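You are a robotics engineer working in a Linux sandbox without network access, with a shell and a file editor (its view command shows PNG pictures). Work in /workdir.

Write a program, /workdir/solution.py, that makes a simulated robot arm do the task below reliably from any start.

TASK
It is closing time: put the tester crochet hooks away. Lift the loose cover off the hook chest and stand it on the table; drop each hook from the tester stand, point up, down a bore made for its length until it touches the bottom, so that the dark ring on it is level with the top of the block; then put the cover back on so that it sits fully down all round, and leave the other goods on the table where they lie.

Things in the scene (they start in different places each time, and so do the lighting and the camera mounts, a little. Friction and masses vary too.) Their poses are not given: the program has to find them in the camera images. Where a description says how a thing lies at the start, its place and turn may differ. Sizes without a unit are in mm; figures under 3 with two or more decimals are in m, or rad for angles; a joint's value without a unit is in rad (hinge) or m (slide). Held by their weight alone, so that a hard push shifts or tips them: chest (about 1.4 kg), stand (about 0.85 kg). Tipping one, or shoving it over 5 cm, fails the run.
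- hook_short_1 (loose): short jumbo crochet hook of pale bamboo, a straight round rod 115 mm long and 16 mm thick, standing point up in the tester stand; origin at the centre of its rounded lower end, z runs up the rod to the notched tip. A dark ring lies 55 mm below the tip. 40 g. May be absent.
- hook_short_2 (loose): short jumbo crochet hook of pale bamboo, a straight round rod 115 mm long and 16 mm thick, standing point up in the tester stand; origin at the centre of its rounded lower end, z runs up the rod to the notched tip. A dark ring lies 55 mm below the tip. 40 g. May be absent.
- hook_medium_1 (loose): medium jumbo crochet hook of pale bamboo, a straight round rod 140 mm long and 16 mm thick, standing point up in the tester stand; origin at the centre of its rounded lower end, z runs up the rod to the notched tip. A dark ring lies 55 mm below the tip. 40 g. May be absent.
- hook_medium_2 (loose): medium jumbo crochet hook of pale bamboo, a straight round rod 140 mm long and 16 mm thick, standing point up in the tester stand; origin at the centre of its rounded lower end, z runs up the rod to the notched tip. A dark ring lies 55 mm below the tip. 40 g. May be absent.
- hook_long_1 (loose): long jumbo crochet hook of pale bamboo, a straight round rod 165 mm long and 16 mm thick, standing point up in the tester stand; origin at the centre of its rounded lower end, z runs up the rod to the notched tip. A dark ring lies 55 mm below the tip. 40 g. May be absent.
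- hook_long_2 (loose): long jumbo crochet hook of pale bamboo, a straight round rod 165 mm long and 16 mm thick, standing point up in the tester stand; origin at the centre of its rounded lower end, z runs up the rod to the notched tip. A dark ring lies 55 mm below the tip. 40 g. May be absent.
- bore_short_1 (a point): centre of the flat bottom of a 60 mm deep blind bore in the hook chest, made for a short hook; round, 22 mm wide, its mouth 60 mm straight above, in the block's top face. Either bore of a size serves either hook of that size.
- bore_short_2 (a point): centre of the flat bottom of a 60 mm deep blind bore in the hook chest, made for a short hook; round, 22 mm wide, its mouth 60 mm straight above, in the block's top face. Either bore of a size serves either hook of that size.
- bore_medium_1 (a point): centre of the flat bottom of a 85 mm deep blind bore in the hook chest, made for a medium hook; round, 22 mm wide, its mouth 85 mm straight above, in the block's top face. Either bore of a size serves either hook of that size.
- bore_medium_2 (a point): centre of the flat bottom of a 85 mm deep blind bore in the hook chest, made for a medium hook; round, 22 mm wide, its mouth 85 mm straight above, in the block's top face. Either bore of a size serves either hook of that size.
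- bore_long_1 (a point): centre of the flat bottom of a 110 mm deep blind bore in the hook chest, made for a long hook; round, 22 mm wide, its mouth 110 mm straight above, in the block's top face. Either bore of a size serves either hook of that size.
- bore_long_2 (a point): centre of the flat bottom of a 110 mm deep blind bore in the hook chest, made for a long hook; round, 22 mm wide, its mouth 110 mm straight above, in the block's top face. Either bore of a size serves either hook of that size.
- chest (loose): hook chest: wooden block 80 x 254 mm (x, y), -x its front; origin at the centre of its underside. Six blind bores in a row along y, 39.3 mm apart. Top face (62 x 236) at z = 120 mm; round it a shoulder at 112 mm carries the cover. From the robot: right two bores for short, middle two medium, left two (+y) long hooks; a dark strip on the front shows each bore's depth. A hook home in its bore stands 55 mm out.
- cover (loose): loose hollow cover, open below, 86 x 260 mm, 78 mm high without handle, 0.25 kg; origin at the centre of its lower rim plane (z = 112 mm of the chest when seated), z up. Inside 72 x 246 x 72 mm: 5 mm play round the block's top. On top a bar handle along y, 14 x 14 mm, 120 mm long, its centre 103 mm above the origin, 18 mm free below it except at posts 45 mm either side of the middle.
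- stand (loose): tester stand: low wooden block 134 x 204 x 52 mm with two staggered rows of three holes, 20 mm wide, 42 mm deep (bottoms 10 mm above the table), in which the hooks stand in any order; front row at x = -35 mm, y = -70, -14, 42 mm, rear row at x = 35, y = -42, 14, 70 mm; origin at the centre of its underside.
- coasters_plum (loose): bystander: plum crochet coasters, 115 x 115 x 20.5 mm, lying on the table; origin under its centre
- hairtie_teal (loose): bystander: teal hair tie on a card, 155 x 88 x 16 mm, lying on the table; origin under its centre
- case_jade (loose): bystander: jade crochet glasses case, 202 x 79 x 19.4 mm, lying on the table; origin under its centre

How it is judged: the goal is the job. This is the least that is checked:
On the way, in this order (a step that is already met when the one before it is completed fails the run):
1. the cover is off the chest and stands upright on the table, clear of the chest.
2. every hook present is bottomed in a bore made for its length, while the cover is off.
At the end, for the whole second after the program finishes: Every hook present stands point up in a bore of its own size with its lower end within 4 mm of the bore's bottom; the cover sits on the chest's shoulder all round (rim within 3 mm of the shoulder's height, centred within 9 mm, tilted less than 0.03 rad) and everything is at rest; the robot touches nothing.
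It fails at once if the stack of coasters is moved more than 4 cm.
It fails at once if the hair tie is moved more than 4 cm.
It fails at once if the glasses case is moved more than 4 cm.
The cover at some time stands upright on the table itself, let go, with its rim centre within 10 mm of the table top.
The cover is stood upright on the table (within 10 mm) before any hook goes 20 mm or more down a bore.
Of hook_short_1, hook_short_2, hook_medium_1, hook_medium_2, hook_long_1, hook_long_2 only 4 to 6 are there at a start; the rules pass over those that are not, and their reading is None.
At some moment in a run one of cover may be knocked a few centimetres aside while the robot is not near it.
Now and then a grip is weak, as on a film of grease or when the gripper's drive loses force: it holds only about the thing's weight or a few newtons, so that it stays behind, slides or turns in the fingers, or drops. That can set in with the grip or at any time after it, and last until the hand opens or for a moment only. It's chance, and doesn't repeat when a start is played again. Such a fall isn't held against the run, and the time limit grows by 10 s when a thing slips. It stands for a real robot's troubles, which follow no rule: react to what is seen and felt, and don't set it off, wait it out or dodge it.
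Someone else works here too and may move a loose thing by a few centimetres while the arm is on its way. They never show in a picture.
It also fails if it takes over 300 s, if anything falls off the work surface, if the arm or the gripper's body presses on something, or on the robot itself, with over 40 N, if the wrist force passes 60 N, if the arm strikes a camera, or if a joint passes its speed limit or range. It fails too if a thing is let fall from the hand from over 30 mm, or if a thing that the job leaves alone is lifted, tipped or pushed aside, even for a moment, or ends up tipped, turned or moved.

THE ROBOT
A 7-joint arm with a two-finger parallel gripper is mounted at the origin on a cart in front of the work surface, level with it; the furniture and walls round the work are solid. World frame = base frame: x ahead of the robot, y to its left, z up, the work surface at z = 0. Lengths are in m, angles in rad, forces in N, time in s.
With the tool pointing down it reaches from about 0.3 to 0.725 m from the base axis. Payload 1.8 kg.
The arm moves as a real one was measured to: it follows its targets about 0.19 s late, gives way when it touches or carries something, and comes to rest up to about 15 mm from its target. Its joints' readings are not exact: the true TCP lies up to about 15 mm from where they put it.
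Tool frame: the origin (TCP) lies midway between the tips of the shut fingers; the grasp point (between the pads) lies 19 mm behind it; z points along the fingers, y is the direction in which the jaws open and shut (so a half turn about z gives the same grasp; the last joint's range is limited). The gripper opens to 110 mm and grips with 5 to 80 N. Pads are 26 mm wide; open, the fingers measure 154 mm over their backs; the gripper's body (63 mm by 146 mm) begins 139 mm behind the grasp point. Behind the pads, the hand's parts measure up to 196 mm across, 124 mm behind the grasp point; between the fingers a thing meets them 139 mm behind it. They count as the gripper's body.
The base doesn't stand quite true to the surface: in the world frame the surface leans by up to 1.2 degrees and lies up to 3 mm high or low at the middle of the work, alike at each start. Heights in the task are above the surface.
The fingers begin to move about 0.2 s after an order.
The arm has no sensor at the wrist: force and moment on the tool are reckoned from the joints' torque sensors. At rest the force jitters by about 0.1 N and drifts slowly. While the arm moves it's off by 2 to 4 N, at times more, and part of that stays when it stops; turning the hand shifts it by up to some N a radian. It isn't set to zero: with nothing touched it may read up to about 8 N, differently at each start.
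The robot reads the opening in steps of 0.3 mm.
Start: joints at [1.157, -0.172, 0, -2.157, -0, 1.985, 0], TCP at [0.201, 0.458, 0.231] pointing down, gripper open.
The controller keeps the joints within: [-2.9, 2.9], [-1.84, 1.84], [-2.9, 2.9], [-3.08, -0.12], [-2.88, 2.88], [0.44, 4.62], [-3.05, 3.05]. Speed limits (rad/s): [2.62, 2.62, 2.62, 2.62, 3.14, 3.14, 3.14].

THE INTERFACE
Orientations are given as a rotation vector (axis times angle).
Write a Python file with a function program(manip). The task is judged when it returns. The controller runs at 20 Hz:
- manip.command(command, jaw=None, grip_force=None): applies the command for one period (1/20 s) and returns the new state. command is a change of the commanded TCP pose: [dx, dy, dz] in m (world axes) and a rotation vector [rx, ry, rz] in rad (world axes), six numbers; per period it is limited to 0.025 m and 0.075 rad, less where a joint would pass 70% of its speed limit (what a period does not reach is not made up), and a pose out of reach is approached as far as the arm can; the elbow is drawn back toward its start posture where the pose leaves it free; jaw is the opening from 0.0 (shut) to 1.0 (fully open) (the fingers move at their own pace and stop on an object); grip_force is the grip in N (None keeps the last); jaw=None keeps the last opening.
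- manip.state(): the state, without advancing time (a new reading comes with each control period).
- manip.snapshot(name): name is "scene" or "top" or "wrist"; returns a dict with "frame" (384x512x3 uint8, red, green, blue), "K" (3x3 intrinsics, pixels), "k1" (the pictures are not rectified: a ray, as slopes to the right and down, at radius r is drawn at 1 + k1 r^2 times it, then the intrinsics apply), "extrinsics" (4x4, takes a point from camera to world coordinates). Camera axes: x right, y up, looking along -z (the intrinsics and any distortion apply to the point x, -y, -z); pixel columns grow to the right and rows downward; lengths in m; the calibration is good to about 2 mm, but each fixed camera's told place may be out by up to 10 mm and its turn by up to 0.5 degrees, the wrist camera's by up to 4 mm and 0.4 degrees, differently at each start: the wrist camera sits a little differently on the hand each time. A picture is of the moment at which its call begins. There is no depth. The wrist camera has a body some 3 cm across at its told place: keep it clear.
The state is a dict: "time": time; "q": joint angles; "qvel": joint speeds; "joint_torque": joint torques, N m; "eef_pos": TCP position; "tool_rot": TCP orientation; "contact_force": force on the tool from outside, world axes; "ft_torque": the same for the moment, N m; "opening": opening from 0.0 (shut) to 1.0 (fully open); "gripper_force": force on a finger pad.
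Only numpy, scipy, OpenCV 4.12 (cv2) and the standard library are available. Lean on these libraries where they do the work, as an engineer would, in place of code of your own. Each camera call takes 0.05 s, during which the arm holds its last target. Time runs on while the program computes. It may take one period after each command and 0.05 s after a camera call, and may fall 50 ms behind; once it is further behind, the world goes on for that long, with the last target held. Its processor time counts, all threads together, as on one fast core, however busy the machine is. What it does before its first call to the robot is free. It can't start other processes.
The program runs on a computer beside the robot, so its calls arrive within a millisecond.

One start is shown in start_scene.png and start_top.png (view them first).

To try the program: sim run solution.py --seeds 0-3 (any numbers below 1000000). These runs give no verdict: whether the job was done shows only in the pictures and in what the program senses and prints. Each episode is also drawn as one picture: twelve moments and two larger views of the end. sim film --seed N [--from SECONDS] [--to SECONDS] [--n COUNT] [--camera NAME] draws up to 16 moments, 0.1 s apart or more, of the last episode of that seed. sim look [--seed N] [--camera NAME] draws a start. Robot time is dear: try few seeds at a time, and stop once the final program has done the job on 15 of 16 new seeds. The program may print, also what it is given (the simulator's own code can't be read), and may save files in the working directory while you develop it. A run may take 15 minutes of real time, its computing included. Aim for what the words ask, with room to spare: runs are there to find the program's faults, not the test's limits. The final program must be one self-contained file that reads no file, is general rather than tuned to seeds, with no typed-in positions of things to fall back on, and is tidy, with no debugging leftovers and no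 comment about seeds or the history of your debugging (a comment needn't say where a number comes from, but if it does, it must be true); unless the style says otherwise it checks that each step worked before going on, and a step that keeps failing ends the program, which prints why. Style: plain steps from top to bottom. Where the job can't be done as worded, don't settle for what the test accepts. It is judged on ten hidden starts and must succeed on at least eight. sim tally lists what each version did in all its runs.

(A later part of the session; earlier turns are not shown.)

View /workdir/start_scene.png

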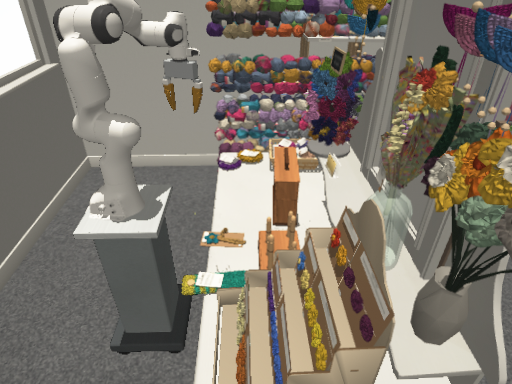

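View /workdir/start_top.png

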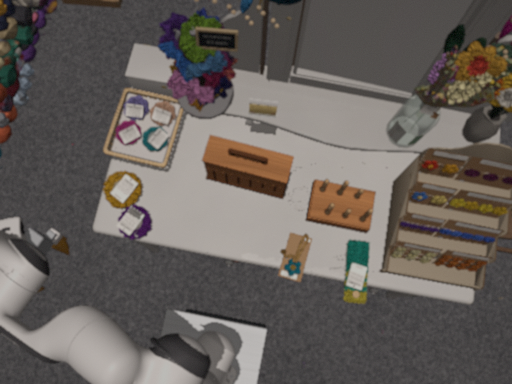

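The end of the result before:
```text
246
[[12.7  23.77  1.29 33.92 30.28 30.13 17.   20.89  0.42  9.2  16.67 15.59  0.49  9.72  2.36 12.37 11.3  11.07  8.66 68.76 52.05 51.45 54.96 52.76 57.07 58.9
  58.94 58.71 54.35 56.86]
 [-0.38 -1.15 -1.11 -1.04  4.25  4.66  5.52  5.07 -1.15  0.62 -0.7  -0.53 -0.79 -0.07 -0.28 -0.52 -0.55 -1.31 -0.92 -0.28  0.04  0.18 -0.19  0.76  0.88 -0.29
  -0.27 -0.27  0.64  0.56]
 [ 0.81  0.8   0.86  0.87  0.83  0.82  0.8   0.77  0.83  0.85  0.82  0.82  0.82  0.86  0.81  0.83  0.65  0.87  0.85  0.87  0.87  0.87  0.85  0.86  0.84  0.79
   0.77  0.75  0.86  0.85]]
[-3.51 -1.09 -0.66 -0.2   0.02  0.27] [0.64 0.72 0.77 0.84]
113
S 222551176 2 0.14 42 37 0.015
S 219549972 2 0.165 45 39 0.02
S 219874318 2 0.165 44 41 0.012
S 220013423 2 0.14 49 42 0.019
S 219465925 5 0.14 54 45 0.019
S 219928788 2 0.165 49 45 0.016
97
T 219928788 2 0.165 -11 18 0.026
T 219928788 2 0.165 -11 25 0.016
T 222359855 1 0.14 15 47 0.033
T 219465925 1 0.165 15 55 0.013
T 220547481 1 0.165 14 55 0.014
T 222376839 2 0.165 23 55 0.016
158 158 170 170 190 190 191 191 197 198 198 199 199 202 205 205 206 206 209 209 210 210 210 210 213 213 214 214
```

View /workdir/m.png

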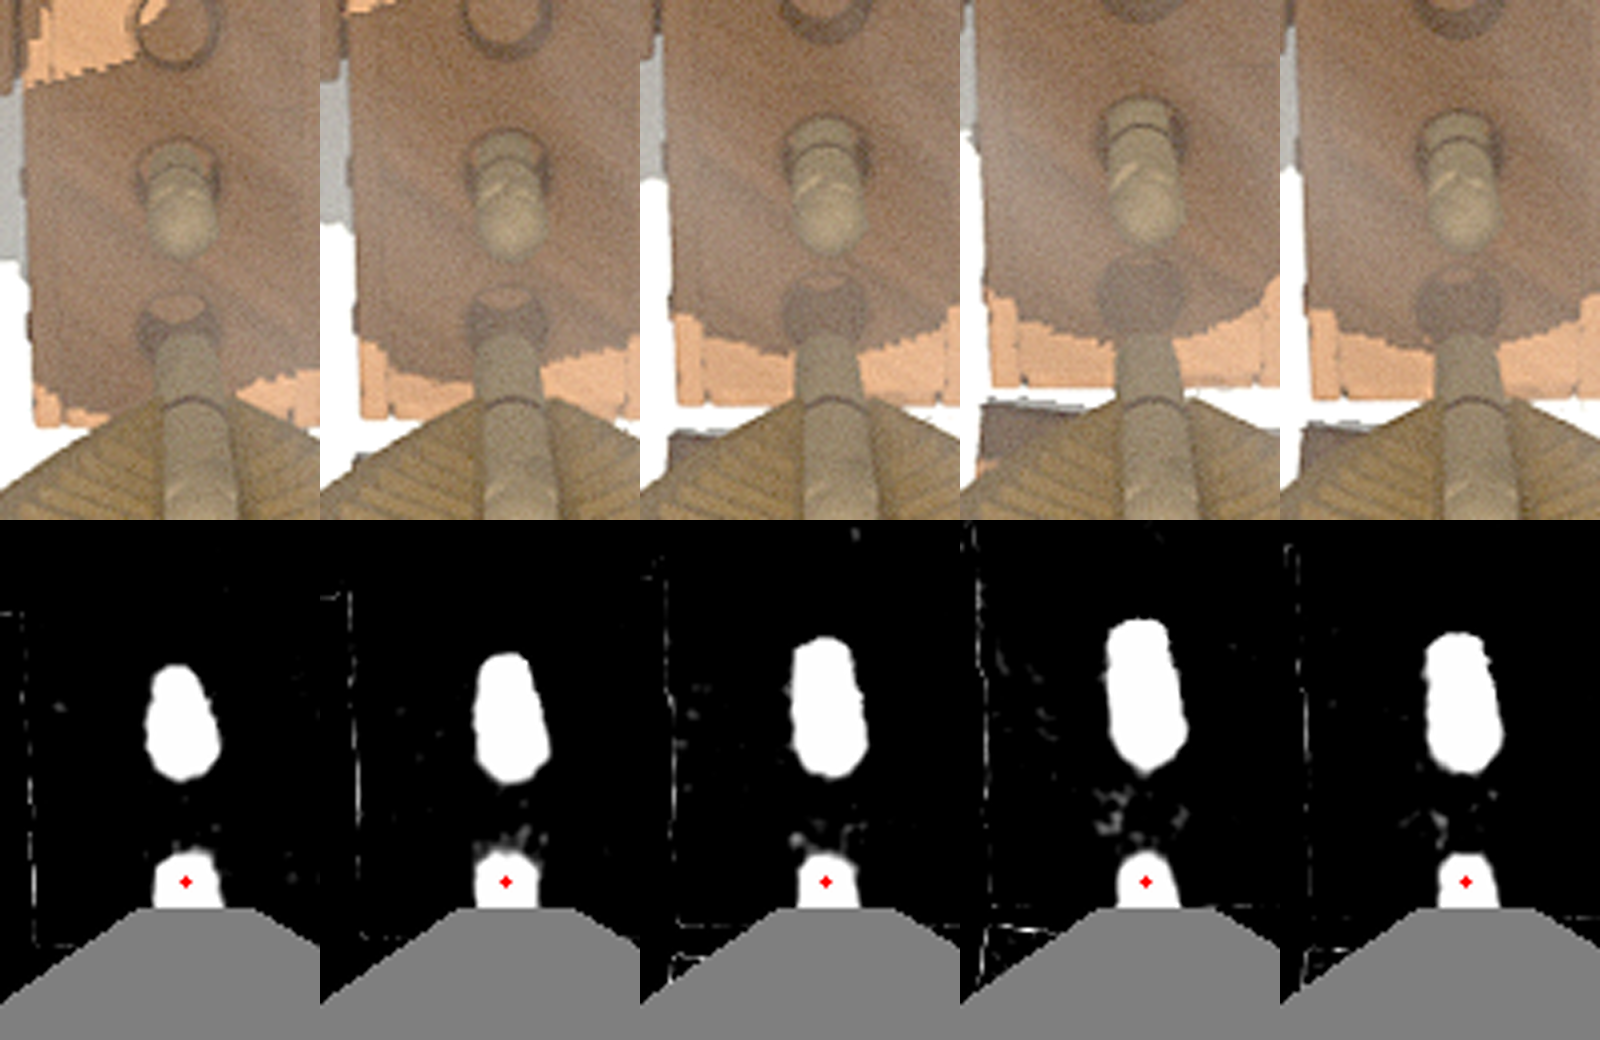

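```bash
cd /workdir && grep -v "^ *dbg(" withdbg.py > solution.py; grep -nE "dbg|seed|pickle|open\(|YT" solution.py; awk 'length>120' solution.py; md5sum solution.py; sim run solution.py --seeds 500-507 | tee final4.txt | grep -v drawn | sed 's/peaks.*limit)://'| cut -c1-200
```

```text
b97cc21e7910009d39c7ddd12fa93473  solution.py
seed 500: ran (147.06 s, 4.91 s of it while the program computed)
   {'wrist_N': 5.67, 'joint_speed': 0.35}
  printed:
    done: 6 hooks are in the chest and its cover is on
seed 501: ran (113.79 s, 2.64 s of it while the program computed)
   {'wrist_N': 7.49, 'joint_speed': 0.43}; upsets: ['cover knocked at 35.8 s']
  printed:
    done: 4 hooks are in the chest and its cover is on
seed 502: ran (151.85 s, 4.0 s of it while the program computed)
   {'wrist_N': 6.87, 'joint_speed': 0.37}; upsets: ['cover knocked at 55.7 s']
  printed:
    putting the cover on: the grip on the cover is weak
    putting the cover on: the grip on the cover is weak
    done: 5 hooks are in the chest and its cover is on
seed 503: ran (155.32 s, 4.62 s of it while the program computed)
   {'wrist_N': 5.07, 'joint_speed': 0.37}; upsets: ['cover knocked at 25.1 s']
  printed:
    taking the cover off: the grip on the cover is weak
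    done: 6 hooks are in the chest and its cover is on
seed 504: ran (150.7 s, 7.6 s of it while the program computed)
   {'wrist_N': 6.66, 'joint_speed': 0.49}; upsets: ['cover knocked at 35.8 s']
  printed:
    moving a hook: the grip on the hook is weak
    done: 5 hooks are in the chest and its cover is on
seed 505: ran (115.1 s, 5.15 s of it while the program computed)
   {'wrist_N': 6.6, 'joint_speed': 0.33}; upsets: ['cover knocked at 19.7 s']
  printed:
    done: 4 hooks are in the chest and its cover is on
seed 506: ran (117.28 s, 4.38 s of it while the program computed)
   {'wrist_N': 6.39, 'joint_speed': 0.35}; upsets: ['cover knocked at 18.6 s']
  printed:
    done: 4 hooks are in the chest and its cover is on
seed 507: ran (114.56 s, 4.91 s of it while the program computed)
   {'wrist_N': 5.59, 'joint_speed': 0.37}; upsets: ['cover knocked at 38.2 s']
  printed:
    done: 4 hooks are in the chest and its cover is on
8 run
```

```bash
cd /workdir && sim run solution.py --seeds 508-515 | tee final5.txt | grep -v drawn | sed 's/peaks.*limit)://'| cut -c1-200; sim tally | tail -12
```

```text
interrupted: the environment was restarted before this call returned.
```

Call bash:
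```json
{"restart": true}
```

```bash
cd /workdir; md5sum solution.py; cat final5.txt | cut -c1-200; ls -t pics | head -12; pgrep -af "sim run"; timeout 30 sim tally | tail -12
```

```text
b97cc21e7910009d39c7ddd12fa93473  solution.py
seed 508: ran (117.46 s, 3.56 s of it while the program computed)
  peaks (forces smoothed over 0.04 s; joint_speed as a share of its limit): {'wrist_N': 7.3, 'joint_speed': 0.33}
  printed:
    done: 4 hooks are in the chest and its cover is on
seed 509: ran (111.8 s, 3.7 s of it while the program computed)
  peaks (forces smoothed over 0.04 s; joint_speed as a share of its limit): {'wrist_N': 6.63, 'joint_speed': 0.31}; upsets: ['cover knocked at 20.6 s']
  printed:
    done: 4 hooks are in the chest and its cover is on
film_129_507.png
film_129_506.png
film_129_505.png
film_129_504.png
film_129_503.png
film_129_502.png
film_129_501.png
film_129_500.png
film_121_405.png
film_121_9.png
film_119_405.png
part_2_405.png
version 12, solution.py: 8 runs, on seeds 100-107; peak wrist force 7 N, highest fall 0 mm, largest shift of a thing to be left alone 0 mm
version 13, dev.py: 2 runs, on seeds 100,102; peak wrist force 6 N, highest fall 0 mm, largest shift of a thing to be left alone 0 mm
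version 14, dev.py: 6 runs, on seeds 100,102,205,225,234,236; peak wrist force 8 N, highest fall 0 mm, largest shift of a thing to be left alone 0 mm
version 15, solution.py: 8 runs, on seeds 300-307; peak wrist force 16 N, highest fall 1 mm, largest shift of a thing to be left alone 0 mm
version 16, dev.py: 1 runs, on seeds 300; peak wrist force 16 N, highest fall 0 mm, largest shift of a thing to be left alone 0 mm
version 17, dev.py: 1 runs, on seeds 300; peak wrist force 16 N, highest fall 0 mm, largest shift of a thing to be left alone 0 mm
version 18, dev.py: 1 runs, on seeds 300; peak wrist force 5 N, highest fall 0 mm, largest shift of a thing to be left alone 0 mm
version 19, dev.py: 1 runs, on seeds 300; peak wrist force 7 N, highest fall 0 mm, largest shift of a thing to be left alone 0 mm
version 20, solution.py: 8 runs, on seeds 400-407; peak wrist force 8 N, highest fall 0 mm, largest shift of a thing to be left alone 0 mm
version 21, dev.py: 1 runs, on seeds 405; peak wrist force 9 N, highest fall 0 mm, largest shift of a thing to be left alone 0 mm
version 22, dev.py: 2 runs, on seeds 9,405; peak wrist force 8 N, highest fall 0 mm, largest shift of a thing to be left alone 0 mm
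version 23, solution.py as it stands: 15 runs, on seeds 500-514; peak wrist force 14 N, highest fall 585 mm, largest shift of a thing to be left alone 8 mm
```

```bash
cd /workdir && for s in 508 509 510 511 512 513 514; do echo -n "$s: "; timeout 25 sim film --seed $s --n 12 --camera top 2>&1 | tail -1; done
```

```text
508: 509: 510: picture: /workdir/pics/part_3_510.png
511: picture: /workdir/pics/part_4_511.png
512: picture: /workdir/pics/part_5_512.png
513: picture: /workdir/pics/part_6_513.png
514: picture: /workdir/pics/part_7_514.png
```

```bash
cd /workdir && python3 -c "
import cv2,numpy as np
ims=[cv2.imread(f'pics/part_{i+3}_{510+i}.png') for i in range(5)]
print([i.shape for i in ims])
rows=[]
for k,im in enumerate(ims):
    h=im.shape[0]//3; r=cv2.resize(im[2*h:],None,fx=1.4,fy=1.4); cv2.putText(r,str(510+k),(5,60),0,1,(0,0,255),2); rows.append(r)
cv2.imwrite('m.png',np.vstack(rows))"
```

View /workdir/m.png

```text
[(675, 1200, 3), (675, 1200, 3), (675, 1200, 3), (675, 1200, 3), (675, 1200, 3)]
```

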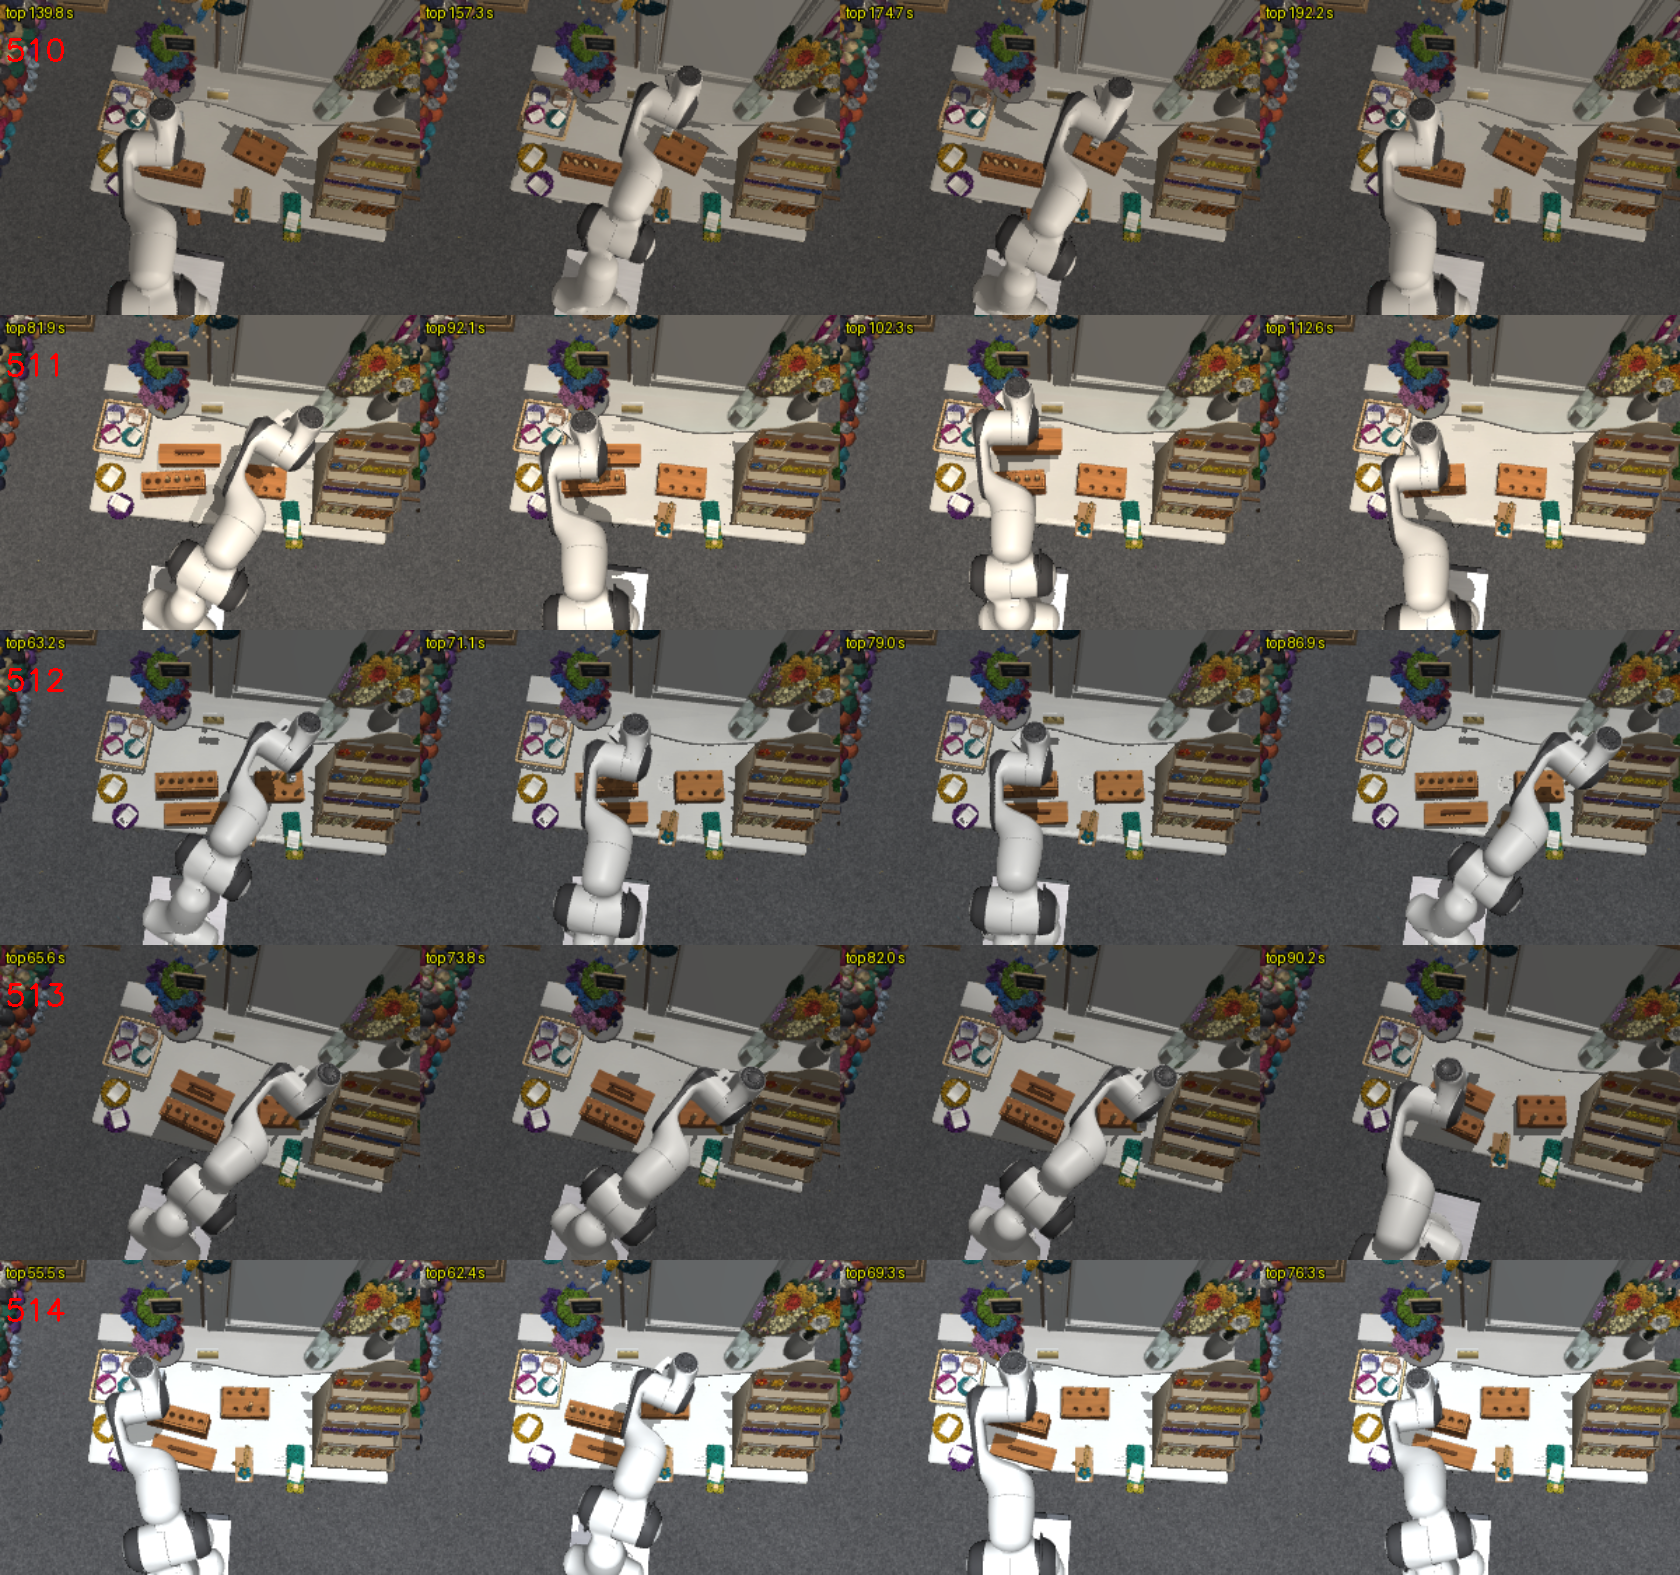

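```bash
cd /workdir && timeout 40 sim film --seed 510 --from 11 --to 56 --n 16 --camera scene | tail -1; cp $(ls -t pics/part* | head -1) p510.png
```

View /workdir/p510.png

View /workdir/pics/part_3_510.png

```text
picture: /workdir/pics/part_8_510.png
```

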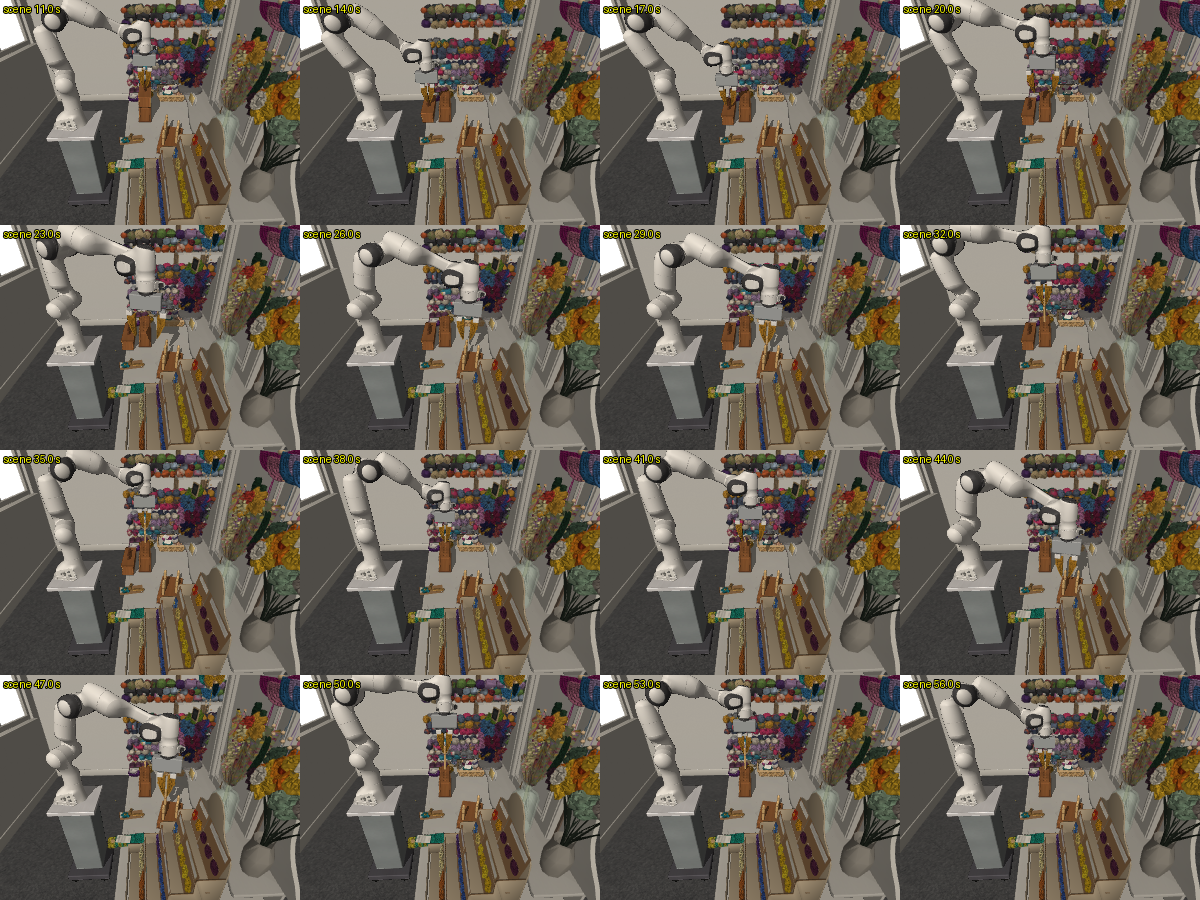

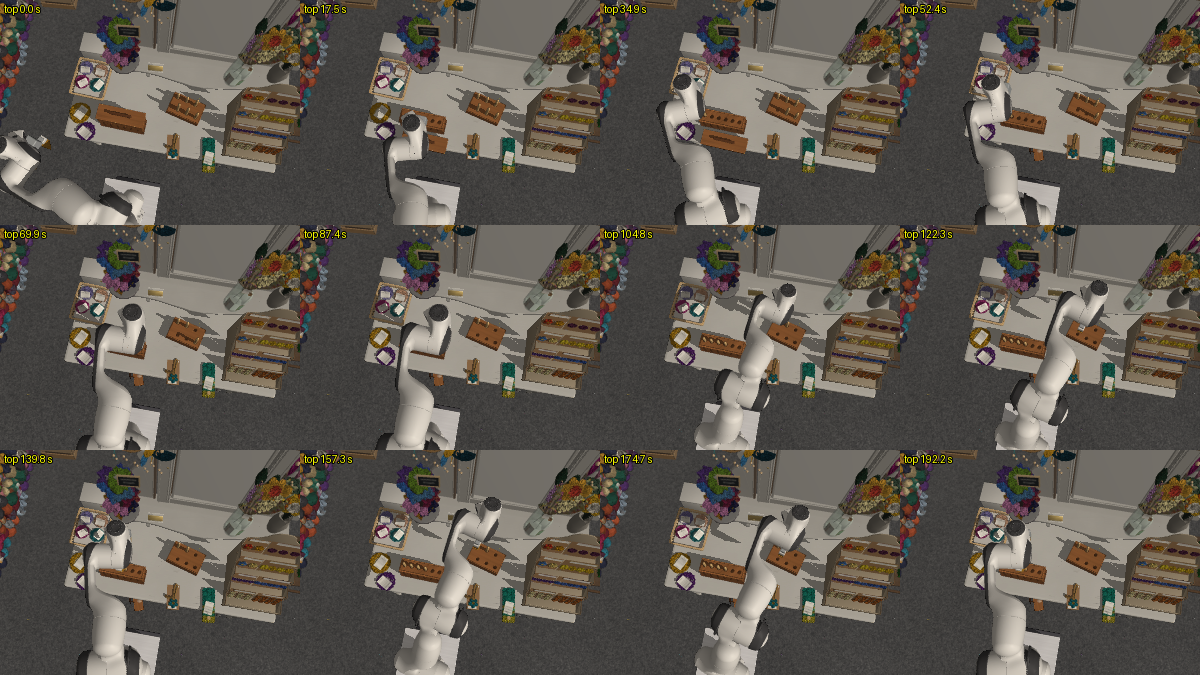

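```bash
cd /workdir && timeout 400 sim run solution.py --seeds 512-515 > final6.txt 2>&1; sed 's/peaks.*limit)://' final6.txt | cut -c1-200; timeout 15 sim tally | tail -2; python3 -c "
import cv2,numpy as np,glob,os
ims=[]
for s in list(range(500,508))+list(range(512,516)):
    f=sorted(glob.glob(f'pics/film_*_{s}.png'),key=os.path.getmtime)
    im=cv2.resize(cv2.imread(f[-1])[675:],(640,240),interpolation=cv2.INTER_AREA) if f else np.zeros((240,640,3),'u1')
    cv2.putText(im,str(s),(5,40),0,.8,(0,0,255),2);ims.append(im)
cv2.imwrite('m.png',np.vstack([np.hstack(ims[i:i+3]) for i in (0,3,6,9)]))"; md5sum solution.py; grep -cE "dbg|seed|pickle" solution.py
```

View /workdir/m.png

```text
version 22, dev.py: 2 runs, on seeds 9,405; peak wrist force 8 N, highest fall 0 mm, largest shift of a thing to be left alone 0 mm
version 23, solution.py as it stands: 15 runs, on seeds 500-514; peak wrist force 14 N, highest fall 585 mm, largest shift of a thing to be left alone 8 mm
b97cc21e7910009d39c7ddd12fa93473  solution.py
0
```

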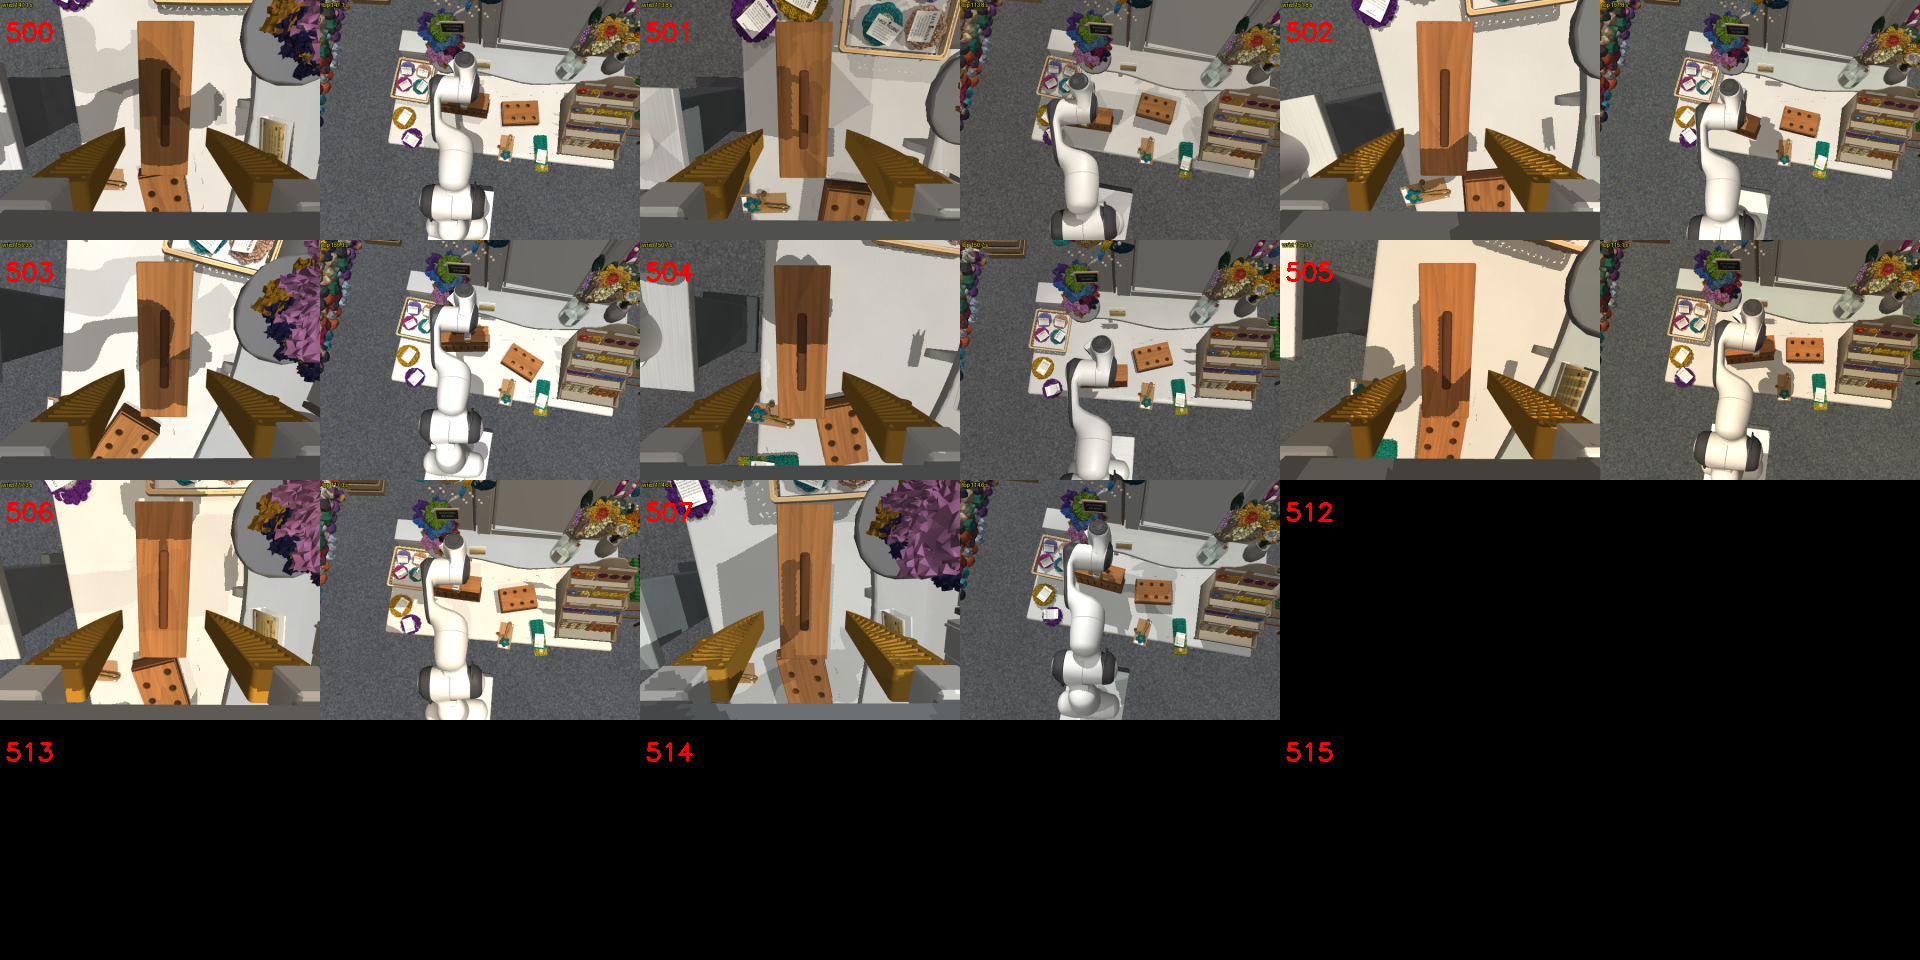

